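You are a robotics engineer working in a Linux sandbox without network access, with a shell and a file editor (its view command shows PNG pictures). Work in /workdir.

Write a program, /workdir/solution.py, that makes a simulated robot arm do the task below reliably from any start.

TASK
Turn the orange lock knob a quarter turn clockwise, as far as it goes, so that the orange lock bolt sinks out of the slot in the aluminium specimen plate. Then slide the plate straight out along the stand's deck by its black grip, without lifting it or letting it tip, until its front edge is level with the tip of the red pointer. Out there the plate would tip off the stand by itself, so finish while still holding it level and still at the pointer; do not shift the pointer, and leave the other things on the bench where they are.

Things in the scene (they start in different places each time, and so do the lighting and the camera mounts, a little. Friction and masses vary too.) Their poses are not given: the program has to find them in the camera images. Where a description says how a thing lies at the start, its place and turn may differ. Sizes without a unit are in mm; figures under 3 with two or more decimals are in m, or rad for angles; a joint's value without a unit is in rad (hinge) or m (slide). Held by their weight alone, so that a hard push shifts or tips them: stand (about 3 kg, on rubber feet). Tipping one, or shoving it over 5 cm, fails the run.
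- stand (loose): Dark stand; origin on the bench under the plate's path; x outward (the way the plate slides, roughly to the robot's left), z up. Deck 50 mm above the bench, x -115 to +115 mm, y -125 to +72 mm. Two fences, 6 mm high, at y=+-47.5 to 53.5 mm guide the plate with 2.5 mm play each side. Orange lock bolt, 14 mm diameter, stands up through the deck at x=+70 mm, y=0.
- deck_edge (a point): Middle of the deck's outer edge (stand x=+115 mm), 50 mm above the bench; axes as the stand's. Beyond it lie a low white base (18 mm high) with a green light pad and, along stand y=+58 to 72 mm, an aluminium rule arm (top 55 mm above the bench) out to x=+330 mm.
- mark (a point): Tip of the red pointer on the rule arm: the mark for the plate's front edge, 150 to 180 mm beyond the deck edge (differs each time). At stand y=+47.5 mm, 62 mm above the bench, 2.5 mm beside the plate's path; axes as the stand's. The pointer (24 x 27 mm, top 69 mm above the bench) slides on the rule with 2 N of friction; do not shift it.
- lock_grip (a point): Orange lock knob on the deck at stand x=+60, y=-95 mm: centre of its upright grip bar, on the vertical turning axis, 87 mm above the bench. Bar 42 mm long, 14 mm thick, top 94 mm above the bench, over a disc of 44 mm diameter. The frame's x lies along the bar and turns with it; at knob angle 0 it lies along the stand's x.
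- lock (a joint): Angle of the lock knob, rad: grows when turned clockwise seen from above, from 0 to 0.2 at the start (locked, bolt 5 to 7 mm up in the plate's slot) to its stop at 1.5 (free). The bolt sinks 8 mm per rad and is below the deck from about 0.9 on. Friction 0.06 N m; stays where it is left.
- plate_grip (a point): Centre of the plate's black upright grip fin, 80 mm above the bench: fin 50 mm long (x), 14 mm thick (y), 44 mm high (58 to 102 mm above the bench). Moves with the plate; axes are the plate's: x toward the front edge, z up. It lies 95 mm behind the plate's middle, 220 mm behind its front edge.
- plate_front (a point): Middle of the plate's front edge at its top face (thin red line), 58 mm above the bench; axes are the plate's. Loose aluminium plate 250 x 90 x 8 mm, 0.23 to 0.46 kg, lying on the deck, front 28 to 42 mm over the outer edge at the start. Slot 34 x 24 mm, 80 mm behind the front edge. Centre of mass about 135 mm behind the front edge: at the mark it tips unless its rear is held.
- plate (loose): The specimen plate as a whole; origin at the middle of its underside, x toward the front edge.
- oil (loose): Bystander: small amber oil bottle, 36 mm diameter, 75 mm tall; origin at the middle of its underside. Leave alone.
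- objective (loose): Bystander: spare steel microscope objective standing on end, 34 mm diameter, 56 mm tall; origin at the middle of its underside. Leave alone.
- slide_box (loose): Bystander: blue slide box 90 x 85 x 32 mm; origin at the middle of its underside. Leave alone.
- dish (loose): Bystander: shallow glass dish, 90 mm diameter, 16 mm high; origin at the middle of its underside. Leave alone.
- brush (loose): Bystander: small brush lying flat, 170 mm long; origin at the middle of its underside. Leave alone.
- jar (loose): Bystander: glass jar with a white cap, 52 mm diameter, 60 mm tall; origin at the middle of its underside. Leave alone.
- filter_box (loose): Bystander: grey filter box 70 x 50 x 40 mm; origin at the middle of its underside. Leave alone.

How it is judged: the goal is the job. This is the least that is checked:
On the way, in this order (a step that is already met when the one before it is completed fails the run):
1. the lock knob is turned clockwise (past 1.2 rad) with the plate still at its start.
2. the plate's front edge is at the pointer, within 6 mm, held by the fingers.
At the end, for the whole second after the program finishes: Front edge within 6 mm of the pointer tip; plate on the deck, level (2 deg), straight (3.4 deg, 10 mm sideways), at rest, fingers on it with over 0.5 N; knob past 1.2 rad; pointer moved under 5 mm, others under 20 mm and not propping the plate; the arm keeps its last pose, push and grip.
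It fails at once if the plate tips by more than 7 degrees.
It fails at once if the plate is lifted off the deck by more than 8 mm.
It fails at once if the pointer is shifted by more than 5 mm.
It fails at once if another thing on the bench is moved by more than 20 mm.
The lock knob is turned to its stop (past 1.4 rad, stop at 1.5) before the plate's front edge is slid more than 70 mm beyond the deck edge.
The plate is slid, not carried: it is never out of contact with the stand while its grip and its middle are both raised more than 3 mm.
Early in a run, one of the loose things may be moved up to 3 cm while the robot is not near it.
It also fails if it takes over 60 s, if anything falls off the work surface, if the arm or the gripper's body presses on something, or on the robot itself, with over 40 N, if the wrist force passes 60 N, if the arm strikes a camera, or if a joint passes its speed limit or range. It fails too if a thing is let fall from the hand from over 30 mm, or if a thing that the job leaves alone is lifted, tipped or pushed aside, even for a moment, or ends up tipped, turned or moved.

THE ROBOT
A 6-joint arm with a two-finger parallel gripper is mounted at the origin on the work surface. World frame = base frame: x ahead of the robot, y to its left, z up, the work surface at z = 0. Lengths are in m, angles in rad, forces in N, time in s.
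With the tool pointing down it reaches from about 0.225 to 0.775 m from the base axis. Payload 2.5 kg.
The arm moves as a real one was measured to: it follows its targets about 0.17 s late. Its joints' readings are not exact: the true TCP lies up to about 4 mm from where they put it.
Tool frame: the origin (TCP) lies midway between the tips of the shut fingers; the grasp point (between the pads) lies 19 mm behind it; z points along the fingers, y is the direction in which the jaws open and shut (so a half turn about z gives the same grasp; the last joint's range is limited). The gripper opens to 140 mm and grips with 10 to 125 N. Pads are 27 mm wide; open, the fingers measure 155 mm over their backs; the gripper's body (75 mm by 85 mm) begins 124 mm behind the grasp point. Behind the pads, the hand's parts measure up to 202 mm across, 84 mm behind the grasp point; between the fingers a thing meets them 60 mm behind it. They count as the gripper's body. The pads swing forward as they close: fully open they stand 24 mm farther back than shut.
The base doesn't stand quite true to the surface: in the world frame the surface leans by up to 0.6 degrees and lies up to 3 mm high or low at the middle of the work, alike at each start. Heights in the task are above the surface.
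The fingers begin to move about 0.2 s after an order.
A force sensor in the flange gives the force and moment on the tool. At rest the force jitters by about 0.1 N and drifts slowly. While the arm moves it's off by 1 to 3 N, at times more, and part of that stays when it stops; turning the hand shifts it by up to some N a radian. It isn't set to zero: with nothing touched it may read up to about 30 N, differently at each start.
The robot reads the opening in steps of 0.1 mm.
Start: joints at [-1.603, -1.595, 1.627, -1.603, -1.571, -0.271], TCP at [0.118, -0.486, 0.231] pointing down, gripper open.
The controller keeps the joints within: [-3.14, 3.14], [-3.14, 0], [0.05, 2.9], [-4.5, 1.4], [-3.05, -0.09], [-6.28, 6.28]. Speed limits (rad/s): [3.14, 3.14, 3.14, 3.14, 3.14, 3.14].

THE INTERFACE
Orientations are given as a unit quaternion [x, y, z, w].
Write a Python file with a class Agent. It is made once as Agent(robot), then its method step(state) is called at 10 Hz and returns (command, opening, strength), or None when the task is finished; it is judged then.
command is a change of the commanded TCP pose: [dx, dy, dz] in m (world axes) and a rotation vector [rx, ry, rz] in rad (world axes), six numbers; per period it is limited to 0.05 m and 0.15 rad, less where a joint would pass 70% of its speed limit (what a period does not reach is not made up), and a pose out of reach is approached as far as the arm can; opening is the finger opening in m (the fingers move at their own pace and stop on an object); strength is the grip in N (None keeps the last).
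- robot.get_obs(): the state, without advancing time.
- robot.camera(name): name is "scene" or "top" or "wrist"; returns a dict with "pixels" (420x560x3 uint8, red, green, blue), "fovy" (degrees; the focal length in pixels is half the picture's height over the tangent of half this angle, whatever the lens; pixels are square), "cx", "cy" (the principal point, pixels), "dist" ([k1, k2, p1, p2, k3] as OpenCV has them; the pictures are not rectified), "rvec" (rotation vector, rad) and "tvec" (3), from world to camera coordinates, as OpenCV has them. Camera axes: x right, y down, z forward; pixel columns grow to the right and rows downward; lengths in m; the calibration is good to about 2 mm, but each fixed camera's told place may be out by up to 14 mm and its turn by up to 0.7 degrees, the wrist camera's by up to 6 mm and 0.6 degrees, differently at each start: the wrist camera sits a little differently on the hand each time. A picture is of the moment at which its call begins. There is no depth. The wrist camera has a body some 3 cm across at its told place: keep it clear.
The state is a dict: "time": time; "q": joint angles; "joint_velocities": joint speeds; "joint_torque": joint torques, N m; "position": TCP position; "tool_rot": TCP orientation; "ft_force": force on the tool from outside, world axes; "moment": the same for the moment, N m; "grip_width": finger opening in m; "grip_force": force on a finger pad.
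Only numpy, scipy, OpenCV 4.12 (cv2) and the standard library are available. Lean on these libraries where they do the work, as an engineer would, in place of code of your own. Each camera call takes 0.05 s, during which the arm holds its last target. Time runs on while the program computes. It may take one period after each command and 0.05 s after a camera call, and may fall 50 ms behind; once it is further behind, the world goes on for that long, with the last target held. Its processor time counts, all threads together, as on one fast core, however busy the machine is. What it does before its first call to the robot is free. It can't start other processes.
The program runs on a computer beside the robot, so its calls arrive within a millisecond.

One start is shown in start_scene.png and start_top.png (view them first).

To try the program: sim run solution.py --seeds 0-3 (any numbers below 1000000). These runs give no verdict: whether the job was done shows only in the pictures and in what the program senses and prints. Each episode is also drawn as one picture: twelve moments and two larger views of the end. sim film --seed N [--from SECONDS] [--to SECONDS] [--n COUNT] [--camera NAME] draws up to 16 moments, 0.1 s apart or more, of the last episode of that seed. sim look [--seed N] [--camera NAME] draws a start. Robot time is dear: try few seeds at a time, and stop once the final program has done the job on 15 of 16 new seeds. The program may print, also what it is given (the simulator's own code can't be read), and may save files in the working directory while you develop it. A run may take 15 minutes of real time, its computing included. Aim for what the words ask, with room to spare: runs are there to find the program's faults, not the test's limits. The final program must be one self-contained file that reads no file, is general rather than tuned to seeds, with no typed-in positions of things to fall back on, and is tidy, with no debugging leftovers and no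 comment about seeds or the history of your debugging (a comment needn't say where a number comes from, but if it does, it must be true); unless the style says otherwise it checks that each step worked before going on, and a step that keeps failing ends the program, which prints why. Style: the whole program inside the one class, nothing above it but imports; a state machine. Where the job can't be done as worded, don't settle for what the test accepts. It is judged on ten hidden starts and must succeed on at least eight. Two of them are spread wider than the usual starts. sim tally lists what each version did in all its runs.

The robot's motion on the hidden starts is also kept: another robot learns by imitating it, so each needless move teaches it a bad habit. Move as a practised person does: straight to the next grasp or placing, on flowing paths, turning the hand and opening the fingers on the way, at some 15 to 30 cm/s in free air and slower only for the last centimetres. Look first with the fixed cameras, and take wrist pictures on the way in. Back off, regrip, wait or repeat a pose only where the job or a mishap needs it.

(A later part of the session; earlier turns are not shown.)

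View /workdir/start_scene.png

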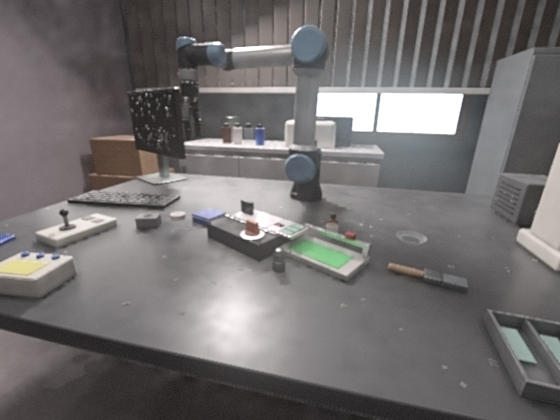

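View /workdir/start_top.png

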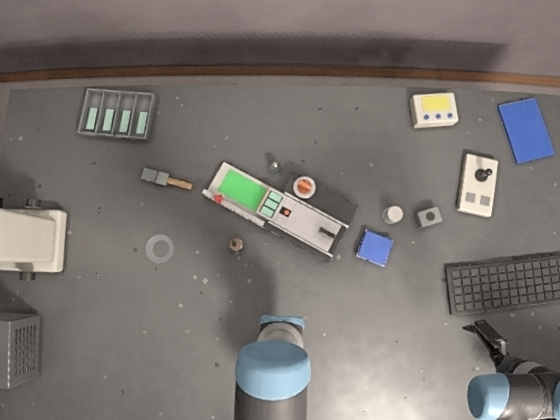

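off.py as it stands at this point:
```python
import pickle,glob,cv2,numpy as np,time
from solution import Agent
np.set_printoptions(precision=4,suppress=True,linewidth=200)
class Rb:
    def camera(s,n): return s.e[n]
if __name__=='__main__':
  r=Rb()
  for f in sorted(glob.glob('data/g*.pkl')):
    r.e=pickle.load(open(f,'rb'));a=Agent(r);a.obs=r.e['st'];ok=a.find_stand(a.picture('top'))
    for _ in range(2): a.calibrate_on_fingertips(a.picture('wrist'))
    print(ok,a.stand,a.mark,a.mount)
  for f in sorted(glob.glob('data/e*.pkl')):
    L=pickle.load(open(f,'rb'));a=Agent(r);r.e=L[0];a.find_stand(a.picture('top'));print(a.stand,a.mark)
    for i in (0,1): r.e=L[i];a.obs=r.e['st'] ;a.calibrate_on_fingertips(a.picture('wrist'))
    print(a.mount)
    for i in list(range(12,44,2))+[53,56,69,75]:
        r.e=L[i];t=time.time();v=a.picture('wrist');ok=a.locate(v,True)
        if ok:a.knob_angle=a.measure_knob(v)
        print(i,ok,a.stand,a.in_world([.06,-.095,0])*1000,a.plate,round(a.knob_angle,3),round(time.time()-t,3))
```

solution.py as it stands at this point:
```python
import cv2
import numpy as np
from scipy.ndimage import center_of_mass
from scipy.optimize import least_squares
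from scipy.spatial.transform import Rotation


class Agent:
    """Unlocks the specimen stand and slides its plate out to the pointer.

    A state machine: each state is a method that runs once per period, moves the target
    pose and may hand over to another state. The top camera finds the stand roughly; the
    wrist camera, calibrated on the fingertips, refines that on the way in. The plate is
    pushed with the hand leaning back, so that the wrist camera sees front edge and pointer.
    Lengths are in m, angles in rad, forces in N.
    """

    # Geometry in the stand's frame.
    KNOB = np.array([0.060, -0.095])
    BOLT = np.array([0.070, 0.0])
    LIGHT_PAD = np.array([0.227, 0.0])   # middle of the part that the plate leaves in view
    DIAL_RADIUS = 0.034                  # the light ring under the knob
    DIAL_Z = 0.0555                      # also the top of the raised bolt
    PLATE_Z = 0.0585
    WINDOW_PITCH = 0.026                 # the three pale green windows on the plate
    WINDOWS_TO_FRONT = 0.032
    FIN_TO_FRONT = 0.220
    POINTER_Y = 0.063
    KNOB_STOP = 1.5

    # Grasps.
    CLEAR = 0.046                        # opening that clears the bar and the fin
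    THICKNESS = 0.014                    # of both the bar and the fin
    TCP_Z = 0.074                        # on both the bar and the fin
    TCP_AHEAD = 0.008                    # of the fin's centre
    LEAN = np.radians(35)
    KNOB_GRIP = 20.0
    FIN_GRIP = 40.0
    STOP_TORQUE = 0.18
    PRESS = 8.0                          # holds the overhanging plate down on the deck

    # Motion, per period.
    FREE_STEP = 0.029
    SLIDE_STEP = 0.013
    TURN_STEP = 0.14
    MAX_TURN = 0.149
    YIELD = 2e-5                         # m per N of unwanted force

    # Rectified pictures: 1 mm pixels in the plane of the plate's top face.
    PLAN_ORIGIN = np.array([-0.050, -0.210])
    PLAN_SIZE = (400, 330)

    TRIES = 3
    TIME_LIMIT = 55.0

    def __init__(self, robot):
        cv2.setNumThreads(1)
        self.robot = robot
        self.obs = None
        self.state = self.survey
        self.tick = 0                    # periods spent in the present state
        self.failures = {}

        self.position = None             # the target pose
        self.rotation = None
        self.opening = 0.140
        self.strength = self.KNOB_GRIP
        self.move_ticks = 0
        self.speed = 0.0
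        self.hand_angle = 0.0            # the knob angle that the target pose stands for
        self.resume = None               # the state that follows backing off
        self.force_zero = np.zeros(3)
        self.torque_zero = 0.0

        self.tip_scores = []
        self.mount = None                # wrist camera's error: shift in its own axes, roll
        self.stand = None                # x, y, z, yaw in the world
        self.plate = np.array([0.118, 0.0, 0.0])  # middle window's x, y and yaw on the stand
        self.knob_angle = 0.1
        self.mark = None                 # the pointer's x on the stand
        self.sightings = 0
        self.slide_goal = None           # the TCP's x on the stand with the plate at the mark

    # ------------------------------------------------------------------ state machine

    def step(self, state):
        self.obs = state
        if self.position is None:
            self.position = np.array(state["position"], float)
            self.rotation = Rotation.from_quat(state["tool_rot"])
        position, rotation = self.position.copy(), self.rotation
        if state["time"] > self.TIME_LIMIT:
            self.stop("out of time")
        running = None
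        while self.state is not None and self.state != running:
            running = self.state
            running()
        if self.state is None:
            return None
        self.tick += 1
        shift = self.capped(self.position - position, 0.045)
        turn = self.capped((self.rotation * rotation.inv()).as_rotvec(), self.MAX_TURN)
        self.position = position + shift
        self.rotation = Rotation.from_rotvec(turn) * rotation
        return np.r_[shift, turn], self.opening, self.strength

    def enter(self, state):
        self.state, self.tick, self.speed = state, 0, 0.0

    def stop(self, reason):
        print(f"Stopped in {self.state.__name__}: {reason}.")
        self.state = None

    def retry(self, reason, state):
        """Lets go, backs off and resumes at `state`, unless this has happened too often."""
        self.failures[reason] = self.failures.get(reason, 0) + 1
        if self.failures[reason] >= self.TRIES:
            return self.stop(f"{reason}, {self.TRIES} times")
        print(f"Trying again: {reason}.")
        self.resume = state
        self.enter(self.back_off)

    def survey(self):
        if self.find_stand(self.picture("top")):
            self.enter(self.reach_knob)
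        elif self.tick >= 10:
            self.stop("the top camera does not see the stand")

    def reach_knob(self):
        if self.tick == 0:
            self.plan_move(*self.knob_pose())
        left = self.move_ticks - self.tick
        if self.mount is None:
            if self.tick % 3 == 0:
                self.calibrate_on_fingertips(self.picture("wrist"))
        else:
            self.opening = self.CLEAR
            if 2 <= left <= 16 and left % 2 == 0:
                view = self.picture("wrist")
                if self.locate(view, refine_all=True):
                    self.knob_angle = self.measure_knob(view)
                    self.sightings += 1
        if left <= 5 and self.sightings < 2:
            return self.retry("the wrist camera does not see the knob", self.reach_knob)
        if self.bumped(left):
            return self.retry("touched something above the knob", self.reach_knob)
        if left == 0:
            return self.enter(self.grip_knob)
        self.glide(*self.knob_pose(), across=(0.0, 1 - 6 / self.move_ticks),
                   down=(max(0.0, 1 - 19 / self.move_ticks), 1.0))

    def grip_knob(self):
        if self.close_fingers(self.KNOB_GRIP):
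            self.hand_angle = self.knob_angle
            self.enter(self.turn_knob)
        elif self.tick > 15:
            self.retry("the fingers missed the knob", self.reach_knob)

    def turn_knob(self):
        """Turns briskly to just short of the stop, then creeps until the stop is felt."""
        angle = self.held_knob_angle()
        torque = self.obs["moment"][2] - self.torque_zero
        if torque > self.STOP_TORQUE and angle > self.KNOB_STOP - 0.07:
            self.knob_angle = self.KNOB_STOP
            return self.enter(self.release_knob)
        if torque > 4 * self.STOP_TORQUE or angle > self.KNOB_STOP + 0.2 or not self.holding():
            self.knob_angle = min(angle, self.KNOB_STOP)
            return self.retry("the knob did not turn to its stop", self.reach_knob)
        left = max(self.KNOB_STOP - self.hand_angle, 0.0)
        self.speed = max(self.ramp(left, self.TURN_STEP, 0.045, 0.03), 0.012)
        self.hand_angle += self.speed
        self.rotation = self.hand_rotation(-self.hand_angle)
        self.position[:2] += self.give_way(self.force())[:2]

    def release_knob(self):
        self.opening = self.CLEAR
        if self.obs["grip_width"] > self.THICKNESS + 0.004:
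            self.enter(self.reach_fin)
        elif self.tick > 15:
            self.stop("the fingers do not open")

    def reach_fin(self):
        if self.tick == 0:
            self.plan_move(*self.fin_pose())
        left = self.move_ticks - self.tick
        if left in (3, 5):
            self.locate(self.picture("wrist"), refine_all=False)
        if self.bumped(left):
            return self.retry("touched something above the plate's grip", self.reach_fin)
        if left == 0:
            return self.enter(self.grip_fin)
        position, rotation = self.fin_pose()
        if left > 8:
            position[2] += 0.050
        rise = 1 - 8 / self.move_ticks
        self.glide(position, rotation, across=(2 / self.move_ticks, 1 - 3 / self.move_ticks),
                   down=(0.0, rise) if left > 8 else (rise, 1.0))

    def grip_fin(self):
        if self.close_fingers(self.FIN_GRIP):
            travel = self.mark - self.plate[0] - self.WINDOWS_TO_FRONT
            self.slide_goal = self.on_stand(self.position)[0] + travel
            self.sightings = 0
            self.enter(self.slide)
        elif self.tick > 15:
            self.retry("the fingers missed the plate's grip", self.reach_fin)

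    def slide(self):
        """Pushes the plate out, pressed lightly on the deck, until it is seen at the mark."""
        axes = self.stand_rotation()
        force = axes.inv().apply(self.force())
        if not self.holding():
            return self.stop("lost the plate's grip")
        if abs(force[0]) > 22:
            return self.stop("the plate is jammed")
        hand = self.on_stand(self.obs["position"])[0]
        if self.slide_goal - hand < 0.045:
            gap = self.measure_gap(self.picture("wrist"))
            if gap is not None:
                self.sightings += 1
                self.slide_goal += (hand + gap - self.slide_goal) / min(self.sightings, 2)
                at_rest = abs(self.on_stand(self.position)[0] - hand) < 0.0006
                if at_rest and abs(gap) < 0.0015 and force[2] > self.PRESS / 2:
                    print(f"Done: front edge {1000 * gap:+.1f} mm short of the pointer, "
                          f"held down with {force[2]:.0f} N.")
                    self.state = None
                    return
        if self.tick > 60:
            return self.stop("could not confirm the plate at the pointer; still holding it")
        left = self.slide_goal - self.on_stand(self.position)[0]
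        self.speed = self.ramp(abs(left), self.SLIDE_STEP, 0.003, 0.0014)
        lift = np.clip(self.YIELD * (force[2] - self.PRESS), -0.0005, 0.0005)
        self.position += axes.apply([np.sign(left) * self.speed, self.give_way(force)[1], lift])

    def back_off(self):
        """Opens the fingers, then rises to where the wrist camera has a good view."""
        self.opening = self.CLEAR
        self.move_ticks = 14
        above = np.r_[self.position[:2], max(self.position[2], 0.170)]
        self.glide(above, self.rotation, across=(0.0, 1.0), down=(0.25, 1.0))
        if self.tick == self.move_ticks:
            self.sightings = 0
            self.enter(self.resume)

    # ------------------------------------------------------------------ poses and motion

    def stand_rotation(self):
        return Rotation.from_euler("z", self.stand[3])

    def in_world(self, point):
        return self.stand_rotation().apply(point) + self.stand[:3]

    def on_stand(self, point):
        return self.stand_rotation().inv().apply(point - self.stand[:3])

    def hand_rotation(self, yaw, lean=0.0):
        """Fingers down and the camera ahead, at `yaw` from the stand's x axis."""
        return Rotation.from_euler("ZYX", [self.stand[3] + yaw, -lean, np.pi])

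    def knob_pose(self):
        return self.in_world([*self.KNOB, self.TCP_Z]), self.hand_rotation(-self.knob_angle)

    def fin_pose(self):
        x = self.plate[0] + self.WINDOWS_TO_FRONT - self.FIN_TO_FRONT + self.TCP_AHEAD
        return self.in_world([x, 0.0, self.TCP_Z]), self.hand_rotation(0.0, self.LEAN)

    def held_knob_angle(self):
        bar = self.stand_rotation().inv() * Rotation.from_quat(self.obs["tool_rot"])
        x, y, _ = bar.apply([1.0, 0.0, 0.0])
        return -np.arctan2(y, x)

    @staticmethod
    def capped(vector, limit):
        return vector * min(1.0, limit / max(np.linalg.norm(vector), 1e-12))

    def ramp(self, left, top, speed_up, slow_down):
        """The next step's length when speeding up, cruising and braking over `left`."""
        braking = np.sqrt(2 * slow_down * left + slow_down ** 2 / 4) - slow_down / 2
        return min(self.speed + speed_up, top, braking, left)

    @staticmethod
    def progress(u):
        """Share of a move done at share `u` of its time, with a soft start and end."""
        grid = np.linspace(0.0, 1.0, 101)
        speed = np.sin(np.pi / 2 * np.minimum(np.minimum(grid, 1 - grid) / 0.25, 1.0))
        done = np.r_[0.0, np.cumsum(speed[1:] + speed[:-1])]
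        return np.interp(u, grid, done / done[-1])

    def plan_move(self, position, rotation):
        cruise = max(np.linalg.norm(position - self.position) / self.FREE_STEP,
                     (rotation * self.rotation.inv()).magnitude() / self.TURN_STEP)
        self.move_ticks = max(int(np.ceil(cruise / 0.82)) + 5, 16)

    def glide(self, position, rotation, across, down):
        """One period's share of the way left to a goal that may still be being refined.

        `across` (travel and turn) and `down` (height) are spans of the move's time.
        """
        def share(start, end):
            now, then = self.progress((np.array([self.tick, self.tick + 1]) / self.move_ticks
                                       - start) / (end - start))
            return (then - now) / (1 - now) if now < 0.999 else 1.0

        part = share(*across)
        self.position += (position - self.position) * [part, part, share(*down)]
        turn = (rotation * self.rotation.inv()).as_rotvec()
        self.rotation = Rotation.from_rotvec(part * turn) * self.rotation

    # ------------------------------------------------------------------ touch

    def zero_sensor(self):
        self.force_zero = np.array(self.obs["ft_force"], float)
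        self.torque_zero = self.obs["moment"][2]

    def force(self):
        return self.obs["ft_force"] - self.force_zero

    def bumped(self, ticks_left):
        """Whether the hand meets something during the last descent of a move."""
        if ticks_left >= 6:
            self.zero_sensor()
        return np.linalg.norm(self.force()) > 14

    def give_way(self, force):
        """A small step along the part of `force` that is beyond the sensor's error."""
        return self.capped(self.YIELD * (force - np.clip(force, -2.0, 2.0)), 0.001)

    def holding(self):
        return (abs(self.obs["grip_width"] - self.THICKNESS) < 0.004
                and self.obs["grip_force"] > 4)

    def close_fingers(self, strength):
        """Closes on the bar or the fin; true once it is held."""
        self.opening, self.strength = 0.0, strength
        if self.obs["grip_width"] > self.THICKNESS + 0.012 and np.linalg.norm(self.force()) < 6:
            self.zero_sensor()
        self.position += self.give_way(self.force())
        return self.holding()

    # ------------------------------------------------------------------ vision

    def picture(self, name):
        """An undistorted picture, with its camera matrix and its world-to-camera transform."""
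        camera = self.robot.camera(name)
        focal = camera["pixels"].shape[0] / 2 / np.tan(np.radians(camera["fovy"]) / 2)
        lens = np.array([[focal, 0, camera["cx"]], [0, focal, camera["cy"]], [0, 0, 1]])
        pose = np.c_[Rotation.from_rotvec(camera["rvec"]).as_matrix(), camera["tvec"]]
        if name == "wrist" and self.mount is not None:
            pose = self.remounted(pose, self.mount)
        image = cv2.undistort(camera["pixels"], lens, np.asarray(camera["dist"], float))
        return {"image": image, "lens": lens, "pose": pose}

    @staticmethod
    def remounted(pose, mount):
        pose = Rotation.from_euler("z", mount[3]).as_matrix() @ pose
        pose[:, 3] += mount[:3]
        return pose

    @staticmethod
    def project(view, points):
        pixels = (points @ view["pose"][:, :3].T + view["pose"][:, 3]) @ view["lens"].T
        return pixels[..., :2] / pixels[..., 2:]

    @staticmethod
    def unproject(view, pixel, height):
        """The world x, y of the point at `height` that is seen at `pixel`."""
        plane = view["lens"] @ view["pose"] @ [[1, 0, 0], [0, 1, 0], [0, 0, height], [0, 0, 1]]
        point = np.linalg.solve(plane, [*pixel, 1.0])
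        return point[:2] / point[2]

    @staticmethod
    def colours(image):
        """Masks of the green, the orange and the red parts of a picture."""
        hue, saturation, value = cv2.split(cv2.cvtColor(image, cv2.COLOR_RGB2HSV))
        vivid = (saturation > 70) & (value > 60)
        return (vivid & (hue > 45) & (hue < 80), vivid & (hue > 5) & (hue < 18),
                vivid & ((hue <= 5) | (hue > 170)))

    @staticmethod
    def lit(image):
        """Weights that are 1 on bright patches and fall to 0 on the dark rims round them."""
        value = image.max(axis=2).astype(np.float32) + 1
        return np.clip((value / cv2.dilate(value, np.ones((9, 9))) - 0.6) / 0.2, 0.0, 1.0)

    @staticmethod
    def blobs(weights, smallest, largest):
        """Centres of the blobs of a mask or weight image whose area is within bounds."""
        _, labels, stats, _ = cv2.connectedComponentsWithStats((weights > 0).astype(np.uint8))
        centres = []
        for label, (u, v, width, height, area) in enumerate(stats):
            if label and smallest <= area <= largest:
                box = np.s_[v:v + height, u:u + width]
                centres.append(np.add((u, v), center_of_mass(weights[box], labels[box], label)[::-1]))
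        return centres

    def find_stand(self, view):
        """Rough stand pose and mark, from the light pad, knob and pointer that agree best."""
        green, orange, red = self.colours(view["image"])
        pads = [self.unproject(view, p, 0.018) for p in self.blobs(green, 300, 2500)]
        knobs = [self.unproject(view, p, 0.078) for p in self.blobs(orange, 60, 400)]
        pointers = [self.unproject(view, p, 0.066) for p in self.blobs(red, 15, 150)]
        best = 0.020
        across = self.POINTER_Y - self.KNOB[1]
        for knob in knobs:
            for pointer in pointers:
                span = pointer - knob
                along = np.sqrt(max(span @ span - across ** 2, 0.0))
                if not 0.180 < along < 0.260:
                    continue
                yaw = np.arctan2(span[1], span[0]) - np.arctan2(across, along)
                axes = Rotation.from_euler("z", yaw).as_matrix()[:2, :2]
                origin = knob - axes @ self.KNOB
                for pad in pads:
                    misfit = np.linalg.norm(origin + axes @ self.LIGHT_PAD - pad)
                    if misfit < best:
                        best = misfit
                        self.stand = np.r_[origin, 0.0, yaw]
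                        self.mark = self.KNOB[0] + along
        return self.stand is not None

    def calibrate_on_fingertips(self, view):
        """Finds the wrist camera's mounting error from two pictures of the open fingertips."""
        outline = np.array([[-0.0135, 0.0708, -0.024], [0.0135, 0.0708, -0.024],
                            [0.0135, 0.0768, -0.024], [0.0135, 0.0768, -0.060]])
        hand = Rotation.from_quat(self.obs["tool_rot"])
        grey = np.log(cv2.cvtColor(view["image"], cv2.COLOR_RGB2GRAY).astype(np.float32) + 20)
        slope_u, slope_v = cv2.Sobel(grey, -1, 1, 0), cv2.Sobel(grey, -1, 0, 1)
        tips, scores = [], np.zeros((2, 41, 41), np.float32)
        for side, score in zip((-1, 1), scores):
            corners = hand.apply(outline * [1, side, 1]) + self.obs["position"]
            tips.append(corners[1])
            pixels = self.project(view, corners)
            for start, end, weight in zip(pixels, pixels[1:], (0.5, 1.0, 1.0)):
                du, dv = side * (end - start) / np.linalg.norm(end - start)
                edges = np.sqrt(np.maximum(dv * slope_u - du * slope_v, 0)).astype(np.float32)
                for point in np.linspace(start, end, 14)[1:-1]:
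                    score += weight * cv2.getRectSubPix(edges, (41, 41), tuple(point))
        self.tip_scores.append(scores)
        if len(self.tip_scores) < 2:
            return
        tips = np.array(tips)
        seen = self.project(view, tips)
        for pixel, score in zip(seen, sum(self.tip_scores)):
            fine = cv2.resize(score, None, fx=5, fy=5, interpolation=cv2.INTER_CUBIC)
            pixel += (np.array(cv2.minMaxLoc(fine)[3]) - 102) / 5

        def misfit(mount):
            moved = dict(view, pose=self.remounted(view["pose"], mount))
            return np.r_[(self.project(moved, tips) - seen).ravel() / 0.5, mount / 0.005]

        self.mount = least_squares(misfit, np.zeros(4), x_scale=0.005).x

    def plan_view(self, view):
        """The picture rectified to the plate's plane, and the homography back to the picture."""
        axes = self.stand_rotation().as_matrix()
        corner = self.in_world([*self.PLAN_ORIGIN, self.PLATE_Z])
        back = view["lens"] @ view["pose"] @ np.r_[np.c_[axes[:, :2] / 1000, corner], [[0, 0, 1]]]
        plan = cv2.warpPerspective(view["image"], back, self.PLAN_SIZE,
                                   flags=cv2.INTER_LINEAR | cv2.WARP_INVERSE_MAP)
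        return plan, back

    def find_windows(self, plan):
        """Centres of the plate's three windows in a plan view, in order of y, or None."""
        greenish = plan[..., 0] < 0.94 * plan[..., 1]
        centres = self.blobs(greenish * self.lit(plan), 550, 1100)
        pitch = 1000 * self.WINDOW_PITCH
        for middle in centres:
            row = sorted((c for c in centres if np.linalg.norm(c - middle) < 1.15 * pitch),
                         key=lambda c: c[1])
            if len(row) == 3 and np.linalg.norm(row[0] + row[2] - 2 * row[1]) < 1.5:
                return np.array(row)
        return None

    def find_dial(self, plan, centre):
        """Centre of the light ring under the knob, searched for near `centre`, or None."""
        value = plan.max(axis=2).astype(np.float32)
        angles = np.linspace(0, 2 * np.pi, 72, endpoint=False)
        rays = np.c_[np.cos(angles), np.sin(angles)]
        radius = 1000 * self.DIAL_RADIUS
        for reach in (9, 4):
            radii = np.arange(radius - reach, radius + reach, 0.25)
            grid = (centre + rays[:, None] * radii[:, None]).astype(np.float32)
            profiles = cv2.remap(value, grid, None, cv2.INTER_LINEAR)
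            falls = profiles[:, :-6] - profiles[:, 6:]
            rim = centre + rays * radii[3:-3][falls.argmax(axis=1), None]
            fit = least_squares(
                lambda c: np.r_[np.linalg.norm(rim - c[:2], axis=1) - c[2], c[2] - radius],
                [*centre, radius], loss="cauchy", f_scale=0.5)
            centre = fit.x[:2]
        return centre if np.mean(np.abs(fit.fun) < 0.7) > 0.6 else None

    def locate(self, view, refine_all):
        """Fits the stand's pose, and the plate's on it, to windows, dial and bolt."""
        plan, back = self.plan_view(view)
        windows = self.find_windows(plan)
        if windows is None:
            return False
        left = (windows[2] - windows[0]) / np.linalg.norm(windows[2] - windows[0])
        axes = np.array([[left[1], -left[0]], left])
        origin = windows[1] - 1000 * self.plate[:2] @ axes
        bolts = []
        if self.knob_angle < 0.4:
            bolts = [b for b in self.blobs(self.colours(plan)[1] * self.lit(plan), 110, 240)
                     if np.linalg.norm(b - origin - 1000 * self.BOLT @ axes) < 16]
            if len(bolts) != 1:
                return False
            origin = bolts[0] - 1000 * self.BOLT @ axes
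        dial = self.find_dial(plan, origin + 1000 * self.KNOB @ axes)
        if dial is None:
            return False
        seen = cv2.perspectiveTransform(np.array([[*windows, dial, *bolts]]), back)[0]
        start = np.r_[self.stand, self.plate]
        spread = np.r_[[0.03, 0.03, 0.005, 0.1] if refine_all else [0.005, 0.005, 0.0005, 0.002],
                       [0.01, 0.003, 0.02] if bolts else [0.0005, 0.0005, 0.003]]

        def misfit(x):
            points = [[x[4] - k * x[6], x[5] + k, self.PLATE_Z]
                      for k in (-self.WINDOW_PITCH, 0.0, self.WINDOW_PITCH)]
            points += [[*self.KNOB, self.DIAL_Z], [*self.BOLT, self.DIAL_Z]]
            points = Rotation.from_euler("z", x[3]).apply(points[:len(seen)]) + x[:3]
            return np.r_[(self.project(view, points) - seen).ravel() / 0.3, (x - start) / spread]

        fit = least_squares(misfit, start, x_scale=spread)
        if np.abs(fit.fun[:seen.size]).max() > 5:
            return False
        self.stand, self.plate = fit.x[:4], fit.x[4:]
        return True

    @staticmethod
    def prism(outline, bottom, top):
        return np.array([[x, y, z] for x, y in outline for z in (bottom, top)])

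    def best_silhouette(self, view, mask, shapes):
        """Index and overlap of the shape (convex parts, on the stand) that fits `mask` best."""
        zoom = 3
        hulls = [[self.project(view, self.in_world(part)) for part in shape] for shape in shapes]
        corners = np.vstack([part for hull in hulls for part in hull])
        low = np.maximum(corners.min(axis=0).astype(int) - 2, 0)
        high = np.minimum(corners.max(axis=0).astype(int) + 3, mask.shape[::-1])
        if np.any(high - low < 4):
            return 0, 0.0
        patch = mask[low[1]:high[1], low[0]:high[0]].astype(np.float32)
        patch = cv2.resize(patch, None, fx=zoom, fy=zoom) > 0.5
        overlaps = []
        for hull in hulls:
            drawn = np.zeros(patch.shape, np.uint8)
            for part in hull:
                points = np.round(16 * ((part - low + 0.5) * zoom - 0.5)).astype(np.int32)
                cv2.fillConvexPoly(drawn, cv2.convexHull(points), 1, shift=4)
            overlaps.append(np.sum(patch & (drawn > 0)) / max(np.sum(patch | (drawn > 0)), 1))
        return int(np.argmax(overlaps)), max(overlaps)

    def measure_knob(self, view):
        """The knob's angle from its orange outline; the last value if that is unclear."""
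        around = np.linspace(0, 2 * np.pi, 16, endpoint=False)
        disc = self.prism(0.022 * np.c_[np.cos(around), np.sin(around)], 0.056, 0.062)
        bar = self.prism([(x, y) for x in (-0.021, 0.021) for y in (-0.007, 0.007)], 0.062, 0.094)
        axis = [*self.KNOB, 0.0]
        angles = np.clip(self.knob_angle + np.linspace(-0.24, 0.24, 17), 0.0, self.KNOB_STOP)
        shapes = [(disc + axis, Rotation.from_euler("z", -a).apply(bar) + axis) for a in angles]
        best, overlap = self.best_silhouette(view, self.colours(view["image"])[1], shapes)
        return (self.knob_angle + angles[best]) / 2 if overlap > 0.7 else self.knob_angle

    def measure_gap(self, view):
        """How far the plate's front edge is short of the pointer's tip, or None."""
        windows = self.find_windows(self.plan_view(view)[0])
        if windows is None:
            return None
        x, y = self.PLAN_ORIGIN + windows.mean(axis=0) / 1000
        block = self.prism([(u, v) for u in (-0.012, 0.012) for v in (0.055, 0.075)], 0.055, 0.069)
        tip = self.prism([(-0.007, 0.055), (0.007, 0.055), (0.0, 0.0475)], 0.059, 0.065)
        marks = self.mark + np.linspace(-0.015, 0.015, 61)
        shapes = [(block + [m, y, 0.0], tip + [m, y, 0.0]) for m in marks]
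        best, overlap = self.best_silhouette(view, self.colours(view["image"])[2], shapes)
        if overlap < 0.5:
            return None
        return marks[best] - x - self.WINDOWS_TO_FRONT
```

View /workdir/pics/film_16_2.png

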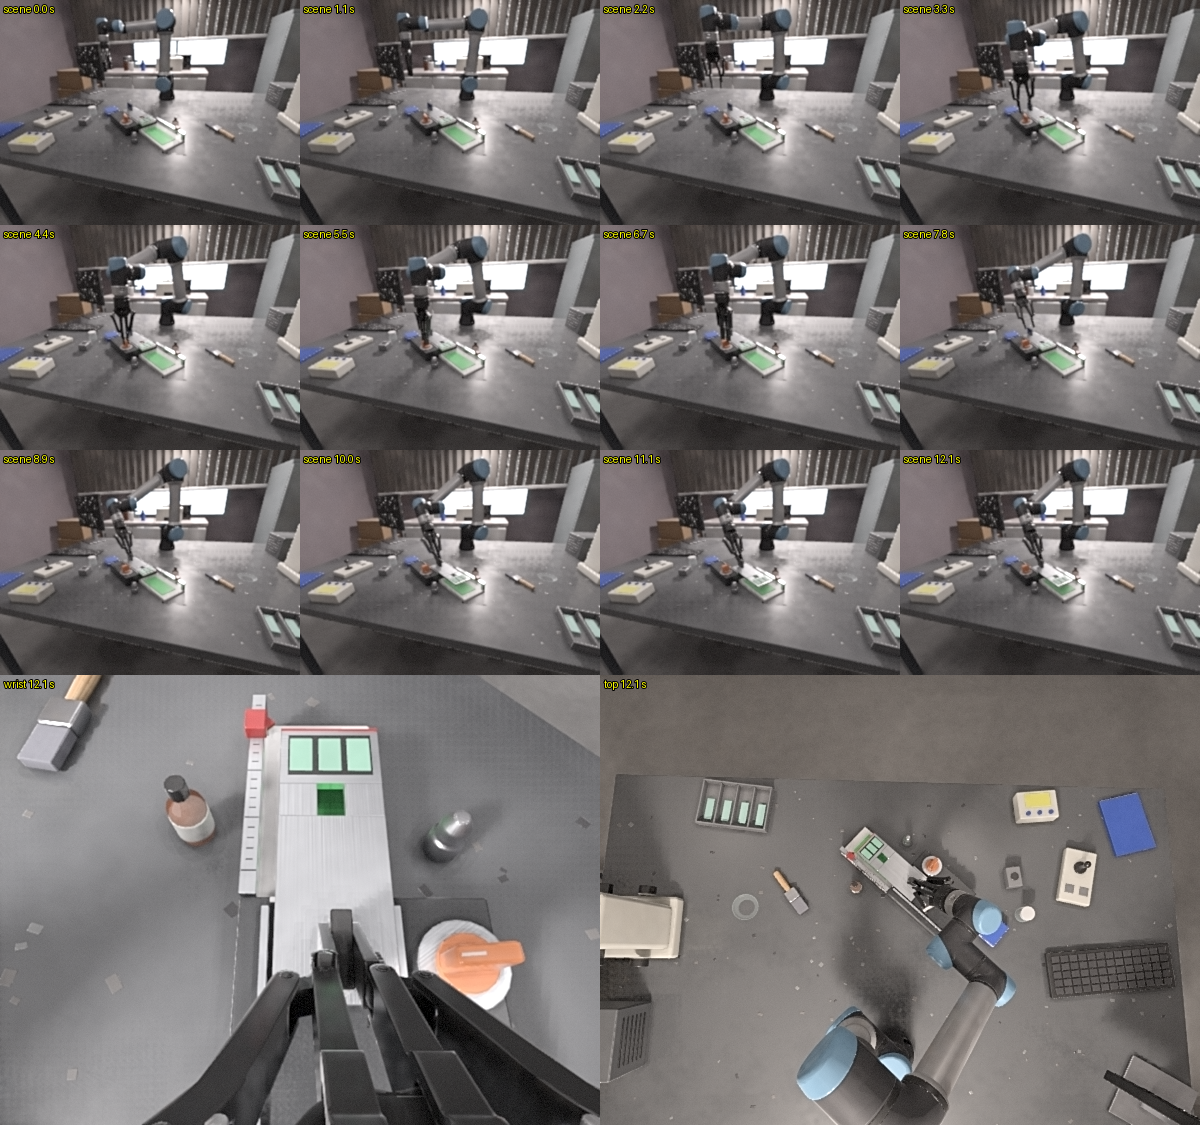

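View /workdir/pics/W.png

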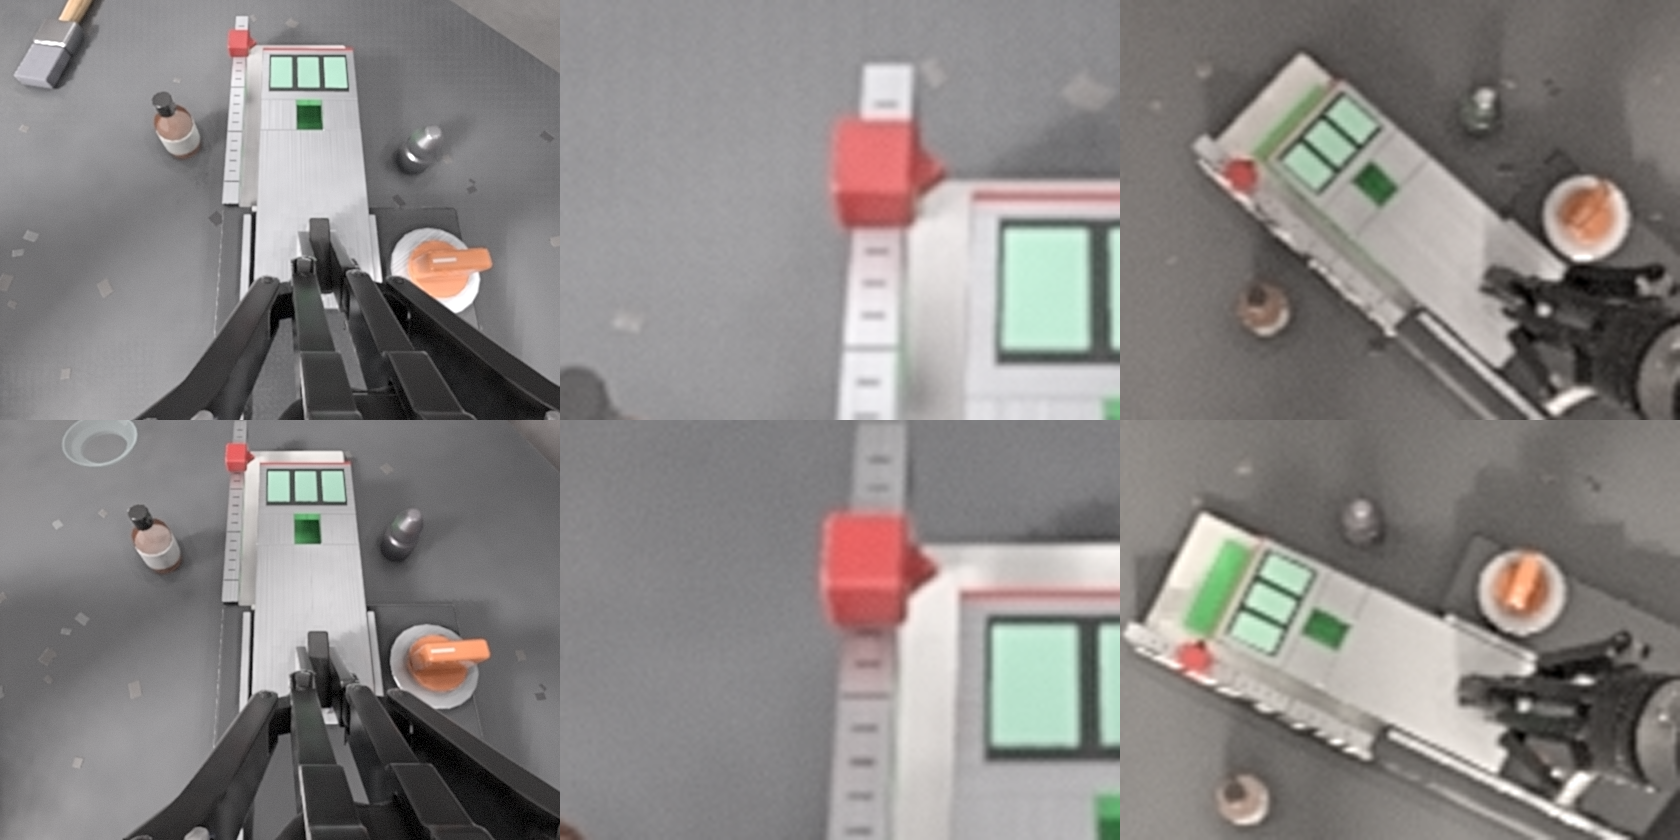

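```bash
cd /workdir; cat > chk.py <<'E'
from off import *
import sys
from scipy.spatial.transform import Rotation as R
def load(h):
    L=pickle.load(open(f'data/r_{h}.pkl','rb'));r=Rb();a=Agent(r);e=L[-1]
    for k in ('stand','plate','mount','mark'): setattr(a,k,e[k])
    r.e=e['end'];return L,r,a
def fine(a,v,z,x0,x1,y0,y1,res):
    ax=a.stand_rotation().as_matrix();c=a.in_world([x0,y1,z])
    H=v['lens']@v['pose']@np.r_[np.c_[ax[:,0]*res,-ax[:,1]*res,c],[[0,0,1]]]
    return cv2.warpPerspective(v['image'],H,(round((x1-x0)/res),round((y1-y0)/res)),flags=cv2.INTER_CUBIC|cv2.WARP_INVERSE_MAP)
def topgap(a):
    v=a.picture('top');m=float(a.mark)
    p=fine(a,v,.067,m-.05,m+.05,.03,.1,.0005).astype(float);w=np.clip(p[...,0]-p[...,1]-35,0,None)
    n,l,s,_=cv2.connectedComponentsWithStats((w>0).astype(np.uint8));w*=l==1+s[1:,4].argmax()
    px=m-.05+.0005*(w.sum(0)@np.arange(w.shape[1]))/w.sum();py=.1-.0005*(w.sum(1)@np.arange(w.shape[0]))/w.sum()
    g=fine(a,v,.0585,m-.1,m+.04,py-.063-.06,py-.063+.06,.0005).astype(np.float32)[...,1]
    T=np.full((180,124),200,np.float32);T[14:166,16:108]=70
    for k in (-1,0,1): T[90+52*k-21:90+52*k+21,26:98]=230
    T=cv2.GaussianBlur(T,(0,0),3)[8:-8,8:-8];_,q,_,l=cv2.minMaxLoc(cv2.matchTemplate(g,T,cv2.TM_CCOEFF_NORMED))
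    return (px-(m-.1+.0005*(l[0]+53.5)+.032))*1000,q
if __name__=='__main__':
  I=[]
  for h in sys.argv[1:]:
    L,r,a=load(h);v=a.picture('wrist');plan,_=a.plan_view(v);w=a.find_windows(plan)
    print(h,'topgap %.1f q%.2f'%topgap(a),'wrist',a.measure_gap(v),'win',w.mean(0)+a.PLAN_ORIGIN*1000,'yaw',(w[0,0]-w[2,0])/52)
    I.append(np.hstack([fine(a,v,.058,-.0,.33,-.13,.09,.0004),fine(a,a.picture('top'),.062,.1,.34,-.13,.09,.0004)]))
  cv2.imwrite('pics/W.png',np.vstack(I[:3])[...,::-1])
E
python3 chk.py 3aa84b 2e4dca
```

View /workdir/pics/W.png

```text
3aa84b topgap 0.7 q0.97 wrist -0.0009055558462777447 win [251.7077  -1.5889] yaw 0.003206431919495528
2e4dca topgap 0.5 q0.95 wrist 2.7119253429713774e-05 win [235.8971  -1.0452] yaw -0.0018100884010447788
```

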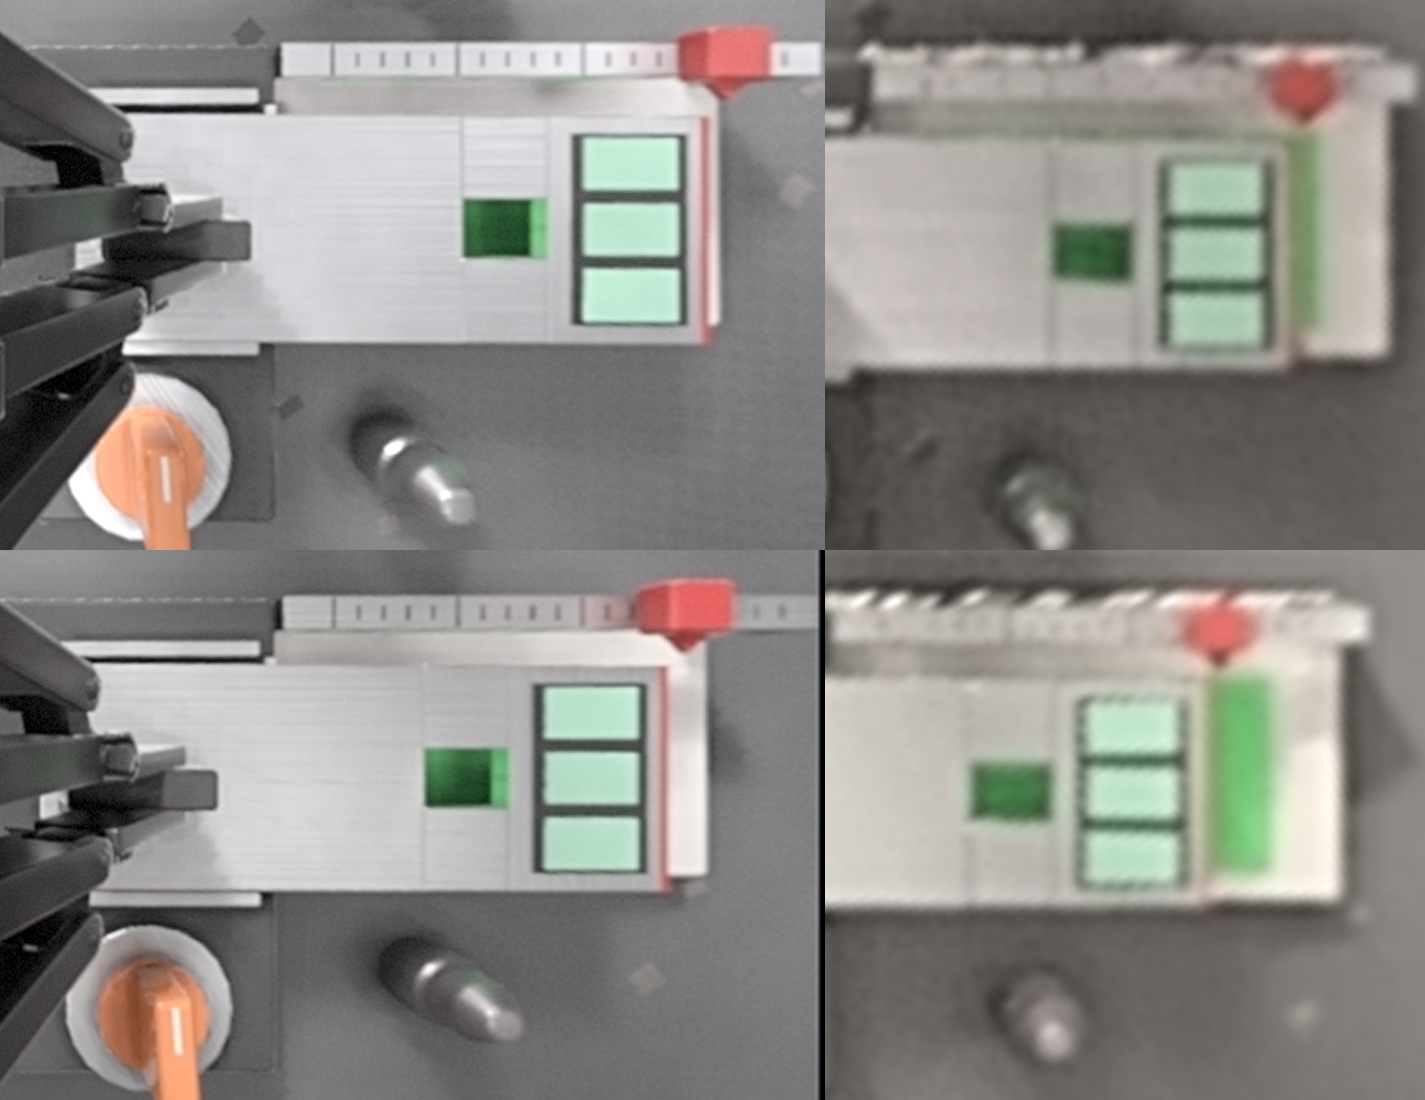

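```bash
cd /workdir; cat > clr.py <<'E'
from chk import *
def clearance(L,a):
    best={}
    g=np.array([[x,y,z] for x in (-.0135,0,.0135) for y in (0,.007) for z in (0,-.01,-.02,-.04)])
    def box(P,c,h): return np.linalg.norm(np.maximum(abs(P-c)-h,0),axis=1).min()
    for e,n in zip(L,L[1:]):
        if e['name'] not in('reach_knob','reach_fin') or e['st']['grip_width']<.044: continue
        for u in (0,.25,.5,.75):
            R0,R1=(R.from_quat(x['st']['tool_rot']) for x in (e,n));Rt=R.from_rotvec(u*(R1*R0.inv()).as_rotvec())*R0
            p=e['st']['position']*(1-u)+u*n['st']['position'];w=e['st']['grip_width']/2
            P=np.vstack([(g+[0,w,-.002])*[1,s,1] for s in(-1,1)]);P=a.on_stand(Rt.apply(P)+p)
            k=R.from_euler('z',float(e['knob_angle'])).apply(P-[.06,-.095,0])
            for nm,d in (('knob',box(k,[0,0,.078],[.021,.007,.016])),('fin',box(P,[a.plate[0]+.032-.22,0,.08],[.025,.007,.022]))):
                key=e['name'][6:]+'-'+nm;best[key]=min(best.get(key,9),d)
    return {k:round(float(v)*1000) for k,v in best.items()}
if __name__=='__main__':
  for h in sys.argv[1:]:
    L,r,a=load(h);V=np.array([e['st']['joint_velocities'] for e in L]);i,j=np.unravel_index(abs(V).argmax(),V.shape)
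    print(h,clearance(L,a),abs(V).max(0).round(2),L[i]['st']['time'],L[i]['name'])
    v=a.picture('wrist');m=a.colours(v['image'])[2];x,y=a.PLAN_ORIGIN+a.find_windows(a.plan_view(v)[0]).mean(0)/1000
    for zb in (.049,.051,.053,.055):
      for y0,y1 in ((.055,.075),(.056,.076),(.057,.078)):
        block = a.prism([(u, w) for u in (-0.012, 0.012) for w in (y0,y1)], zb, 0.069)
        tip = a.prism([(-0.007, y0), (0.007, y0), (0.0, 0.0475)], 0.059, 0.065)
        marks = a.mark + np.linspace(-0.015, 0.015, 61)
        b,o=a.best_silhouette(v,m,[(block+[k,0,0],tip+[k,0,0]) for k in marks]);print('  ',zb,y0,round(o,2),round((marks[b]-x-.032)*1000,1),end=';')
      print()
E
python3 clr.py 3aa84b 2e4dca
mkdir -p looks; for s in $(seq 100 139); do p=$(sim look --seed $s --camera top | awk '/picture/{print $2}'); mv $p looks/$s.png; done; python3 -c "
import cv2;print(cv2.imread('looks/100.png').shape)"; sim tally
```

```text
3aa84b {'knob-knob': 14, 'knob-fin': 84, 'fin-knob': 1, 'fin-fin': 9} [0.62 0.56 0.7  0.49 0.62 1.99] 7.55 reach_fin
   0.049 0.055 0.66 -0.9;   0.049 0.056 0.7 -0.9;   0.049 0.057 0.71 3.1;
   0.051 0.055 0.69 -0.4;   0.051 0.056 0.73 -0.4;   0.051 0.057 0.74 3.6;
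   0.053 0.055 0.71 -0.9;   0.053 0.056 0.76 -0.9;   0.053 0.057 0.77 3.1;
   0.055 0.055 0.75 -0.9;   0.055 0.056 0.8 -0.9;   0.055 0.057 0.8 2.6;
2e4dca {'knob-knob': 15, 'knob-fin': 76, 'fin-knob': 2, 'fin-fin': 9} [0.65 0.5  0.61 0.53 0.59 1.93] 7.75 reach_fin
   0.049 0.055 0.74 1.5;   0.049 0.056 0.77 1.5;   0.049 0.057 0.74 1.5;
   0.051 0.055 0.77 0.5;   0.051 0.056 0.8 2.0;   0.051 0.057 0.77 3.5;
   0.053 0.055 0.8 0.5;   0.053 0.056 0.84 1.5;   0.053 0.057 0.8 1.5;
   0.055 0.055 0.84 0.5;   0.055 0.056 0.88 0.5;   0.055 0.057 0.83 0.5;
(420, 560, 3)
version 1, grab.py: 2 runs, on seeds 0-1; peak wrist force 0 N, highest fall 0 mm, largest shift of a thing to be left alone 0 mm
version 2, grab.py: 10 runs, on seeds 2-11; peak wrist force 0 N, highest fall 0 mm, largest shift of a thing to be left alone 0 mm
version 3, explore.py: 2 runs, on seeds 2-3; peak wrist force 2 N, highest fall 0 mm, largest shift of a thing to be left alone 0 mm
version 4, dev.py: 2 runs, on seeds 2-3; peak wrist force 12 N, highest fall 0 mm, largest shift of a thing to be left alone 0 mm
The program as it stands hasn't run.
```

```bash
cd /workdir; python3 - <<'E'
s=open('solution.py').read()
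def rep(a,b):
    global s
    assert a in s,a
    s=s.replace(a,b)
rep('''    POINTER_Y = 0.063
''','''    POINTER_Y = 0.063                    # centre of the pointer's body
    POINTER_Z = 0.062
''')
rep('''    TURN_STEP = 0.14
''','''    TURN_STEP = 0.125
''')
rep("max(int(np.ceil(cruise / 0.82)) + 5, 16)","max(int(np.ceil(cruise / 0.82)) + 6, 18)")
rep('''        if left > 8:
            position[2] += 0.050
        rise = 1 - 8 / self.move_ticks
        self.glide(position, rotation, across=(2 / self.move_ticks, 1 - 3 / self.move_ticks),
                   down=(0.0, rise) if left > 8 else (rise, 1.0))
''','''        if left > 8:
            position[2] += 0.048
        self.glide(position, rotation, across=(2.5, self.move_ticks - 3.5),
                   height=(0, 7) if left > 8 else (self.move_ticks - 8, self.move_ticks))
''')
rep('''across=(0.0, 1 - 6 / self.move_ticks),
                   down=(max(0.0, 1 - 19 / self.move_ticks), 1.0))''','''across=(0, self.move_ticks - 6),
                   height=(max(self.move_ticks - 19, 0), self.move_ticks))''')
rep('''        self.move_ticks = 14
        above = np.r_[self.position[:2], max(self.position[2], 0.170)]
        self.glide(above, self.rotation, across=(0.0, 1.0), down=(0.25, 1.0))
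        if self.tick == self.move_ticks:
            self.sightings = 0
            self.enter(self.resume)
''','''        above = np.r_[self.position[:2], max(self.position[2], 0.170)]
        self.glide(above, self.rotation, across=(0, 12), height=(3, 12))
        if self.tick == 16:
            self.adopt_pose()
            self.sightings = 0
            self.enter(self.resume)
''')
rep('''        if self.position is None:
            self.position = np.array(state["position"], float)
            self.rotation = Rotation.from_quat(state["tool_rot"])
        position, rotation = self.position.copy(), self.rotation
''','''        if self.position is None:
            self.adopt_pose()
''')
rep('''        shift = self.capped(self.position - position, 0.045)
        turn = self.capped((self.rotation * rotation.inv()).as_rotvec(), self.MAX_TURN)
        self.position = position + shift
        self.rotation = Rotation.from_rotvec(turn) * rotation
''','''        position, rotation = self.commanded
        shift = self.capped(self.position - position, self.MAX_STEP)
        turn = self.capped((self.rotation * rotation.inv()).as_rotvec(), self.MAX_TURN)
        self.position, self.rotation = position + shift, Rotation.from_rotvec(turn) * rotation
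        self.commanded = self.position.copy(), self.rotation
''')
rep('''    MAX_TURN = 0.149
''','''    MAX_STEP = 0.040
    MAX_TURN = 0.145
''')
rep('''        self.rotation = None
''','''        self.rotation = None
        self.commanded = None            # the target pose as last sent
''')
rep('''    def stand_rotation(self):''','''    def adopt_pose(self):
        """Takes the resting arm's pose as the target."""
        self.position = np.array(self.obs["position"], float)
        self.rotation = Rotation.from_quat(self.obs["tool_rot"])
        self.commanded = self.position.copy(), self.rotation

    def stand_rotation(self):''')
rep("def glide(self, position, rotation, across, down):","def glide(self, position, rotation, across, height):")
rep("`across` (travel and turn) and `down` (height) are spans of the move's time.","`across` and `height` are the spans of periods for travel and turn, and for height.")
rep('''self.progress((np.array([self.tick, self.tick + 1]) / self.move_ticks
                                       - start) / (end - start))''','''self.progress((self.tick + np.arange(2) - start) / (end - start))''')
rep("share(*down)","share(*height)")
rep('''            self.knob_angle = self.KNOB_STOP
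''','''            self.knob_angle = self.KNOB_STOP
            self.rotation = self.hand_rotation(-angle)
''')
rep("0.045, 0.03), 0.012)","0.045, 0.03), 0.008)")
a=s.index('    @staticmethod\n    def prism')
s=s[:a]+'''    def measure_knob(self, view):
        """The knob's angle from its orange outline; the last value if that is unclear."""
        around = np.linspace(0, 2 * np.pi, 24, endpoint=False)
        disc = np.array([[0.022 * np.cos(a), 0.022 * np.sin(a), z]
                         for a in around for z in (0.056, 0.062)])
        bar = np.array([[x, y, z] for x in (-0.021, 0.021) for y in (-0.007, 0.007)
                        for z in (0.062, 0.094)])
        orange = self.colours(view["image"])[1]

        def overlap(angle):
            drawn = np.zeros(orange.shape, np.uint8)
            for part in (disc, Rotation.from_euler("z", -angle).apply(bar)):
                pixels = self.project(view, self.in_world(part + [*self.KNOB, 0.0]))
                cv2.fillConvexPoly(drawn, cv2.convexHull(np.int32(16 * pixels)), 1, shift=4)
            return np.count_nonzero(orange & drawn) / max(np.count_nonzero(drawn), 1)

        angles = np.clip(self.knob_angle + np.linspace(-0.24, 0.24, 17), 0.0, self.KNOB_STOP)
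        overlaps = np.array([overlap(angle) for angle in angles])
        if overlaps.max() < 0.8:
            return self.knob_angle
        return (self.knob_angle + angles[overlaps > overlaps.max() - 0.004].mean()) / 2

    def measure_gap(self, view):
        """How far the plate's front edge is short of the pointer's tip, or None."""
        plan, back = self.plan_view(view)
        windows = self.find_windows(plan)
        if windows is None:
            return None
        front = self.PLAN_ORIGIN[0] + windows[:, 0].mean() / 1000 + self.WINDOWS_TO_FRONT
        height = self.stand[2] + self.POINTER_Z
        for centre in self.blobs(self.colours(plan)[2], 700, 1400):
            pixel = cv2.perspectiveTransform(centre[None, None], back)[0, 0]
            x, y, _ = self.on_stand(np.r_[self.unproject(view, pixel, height), height])
            if pixel[1] > 16 and abs(x - self.mark) < 0.020 and abs(y - self.POINTER_Y) < 0.010:
                return x - front
        return None
'''
open('solution.py','w').write(s)
E
cat > gap.py <<'E'
from chk import *
for h in sys.argv[1:]:
    L,r,a=load(h);print(h,'top %.1f q%.2f'%topgap(a),'topview',a.measure_gap(a.picture('top')),end=' | ')
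    for e in [e for e in L if 'wrist' in e and e['name'] in('slide',None)]:
        r.e=e;v=a.picture('wrist');g=a.measure_gap(v);s=cv2.connectedComponentsWithStats(a.colours(a.plan_view(v)[0])[2].astype(np.uint8))[2]
        print(g and round((g+a.on_stand(e['st']['position'])[0]-a.on_stand(L[-1]['st']['position'])[0])*1000,1),s[1:,4].max(),end='; ')
    print()
E
python3 gap.py 3aa84b 2e4dca; python3 off.py | tail -44 | awk '{print $1,$2,$(NF-1),$NF}' | tr '\n' ';'
cat > tl.py <<'E'
from off import *
r=Rb();r.e=pickle.load(open(sorted(glob.glob('data/g*.pkl'))[0],'rb'));rng=np.random.default_rng(0);S=[];bad=0
for f in sorted(glob.glob('looks/*.png')):
    im=cv2.imread(f)[...,::-1].copy();r.e['top']['pixels']=im;a=Agent(r)
    if not a.find_stand(a.picture('top')): print('FAIL',f);continue
    S.append(np.r_[a.stand,a.mark])
    for k in range(10):
        g=rng.uniform(.6,1.35)*rng.uniform(.93,1.07,3);r.e['top']['pixels']=np.clip(im*g,0,255).astype(np.uint8);b=Agent(r)
        if not b.find_stand(b.picture('top')) or abs(b.mark-a.mark)>.006: bad+=1;print(f,g,b.mark)
S=np.array(S);print(S.min(0),S.max(0),bad)
E
python3 tl.py
```

```text
3aa84b top 0.7 q0.97 topview None | None 874; 3.0 867; 2.7 847; 2.5 861; 2.1 856; 2.0 849; 2.0 848; 
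2e4dca top 0.5 q0.95 topview None | None 674; None 965; 2.5 935; 2.0 918; 2.1 912; 1.7 921; 1.8 906; 1.9 894; 
[ 0.5253 1.1446] 0.2664241985152706;[-0.0005 0.0018 -0.0029 -0.0013];12 False 0.1 0.006;14 False 0.1 0.006;16 False 0.1 0.006;18 True 0.1 0.019;20 True 0.105 0.02;22 True 0.091 0.02;24 True 0.066 0.02;26 True 0.065 0.02;28 True 0.052 0.02;30 True 0.043 0.02;32 True 0.042 0.021;34 True 0.041 0.02;36 True 0.035 0.02;38 True 0.036 0.02;40 True 0.036 0.02;42 True 0.036 0.019;53 True 0.02 0.02;56 True 0.058 0.02;69 True 0.052 0.02;75 True 0.03 0.02;[ 0.5194 0.8455] 0.28380209789991084;[0.0009 0.0055 0.0019 0.0052];12 False 0.1 0.006;14 False 0.1 0.006;16 True 0.122 0.019;18 True 0.138 0.019;20 True 0.145 0.019;22 True 0.162 0.019;24 True 0.154 0.019;26 True 0.139 0.019;28 True 0.139 0.019;30 True 0.139 0.019;32 True 0.139 0.019;34 True 0.124 0.019;36 True 0.124 0.02;38 True 0.124 0.02;40 True 0.124 0.02;42 False 0.124 0.01;53 True 0.136 0.019;56 True 0.109 0.019;69 True 0.094 0.019;75 True 0.049 0.02;looks/100.png [1.0691 1.0523 0.9376] None
looks/100.png [1.1619 1.283  1.1866] None
looks/102.png [1.218  1.3588 1.2182] None
looks/103.png [1.2395 1.3746 1.2272] None
looks/116.png [1.2755 1.3086 1.2026] None
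looks/117.png [1.3636 1.3384 1.2162] None
looks/119.png [0.8534 0.7704 0.8646] None
looks/121.png [1.0185 0.9042 0.9943] None
looks/121.png [1.147  1.2342 1.0933] None
looks/126.png [1.3775 1.354  1.2805] 0.24987934235023243
looks/129.png [1.3635 1.3457 1.2587] None
looks/132.png [0.8556 0.7987 0.9044] None
looks/134.png [1.396  1.3963 1.3225] None
looks/134.png [1.2311 1.3635 1.1929] None
looks/134.png [1.2644 1.3281 1.3687] None
looks/138.png [0.8759 0.7918 0.8736] None
looks/138.png [0.6947 0.7635 0.6698] None
looks/138.png [0.8222 0.9008 0.7935] None
looks/139.png [1.2605 1.3556 1.312 ] None
looks/139.png [1.228  1.2881 1.1725] None
[ 0.4431 -0.1747  0.      0.786   0.2599] [ 0.5551 -0.0054  0.      1.3831  0.2907] 20
```

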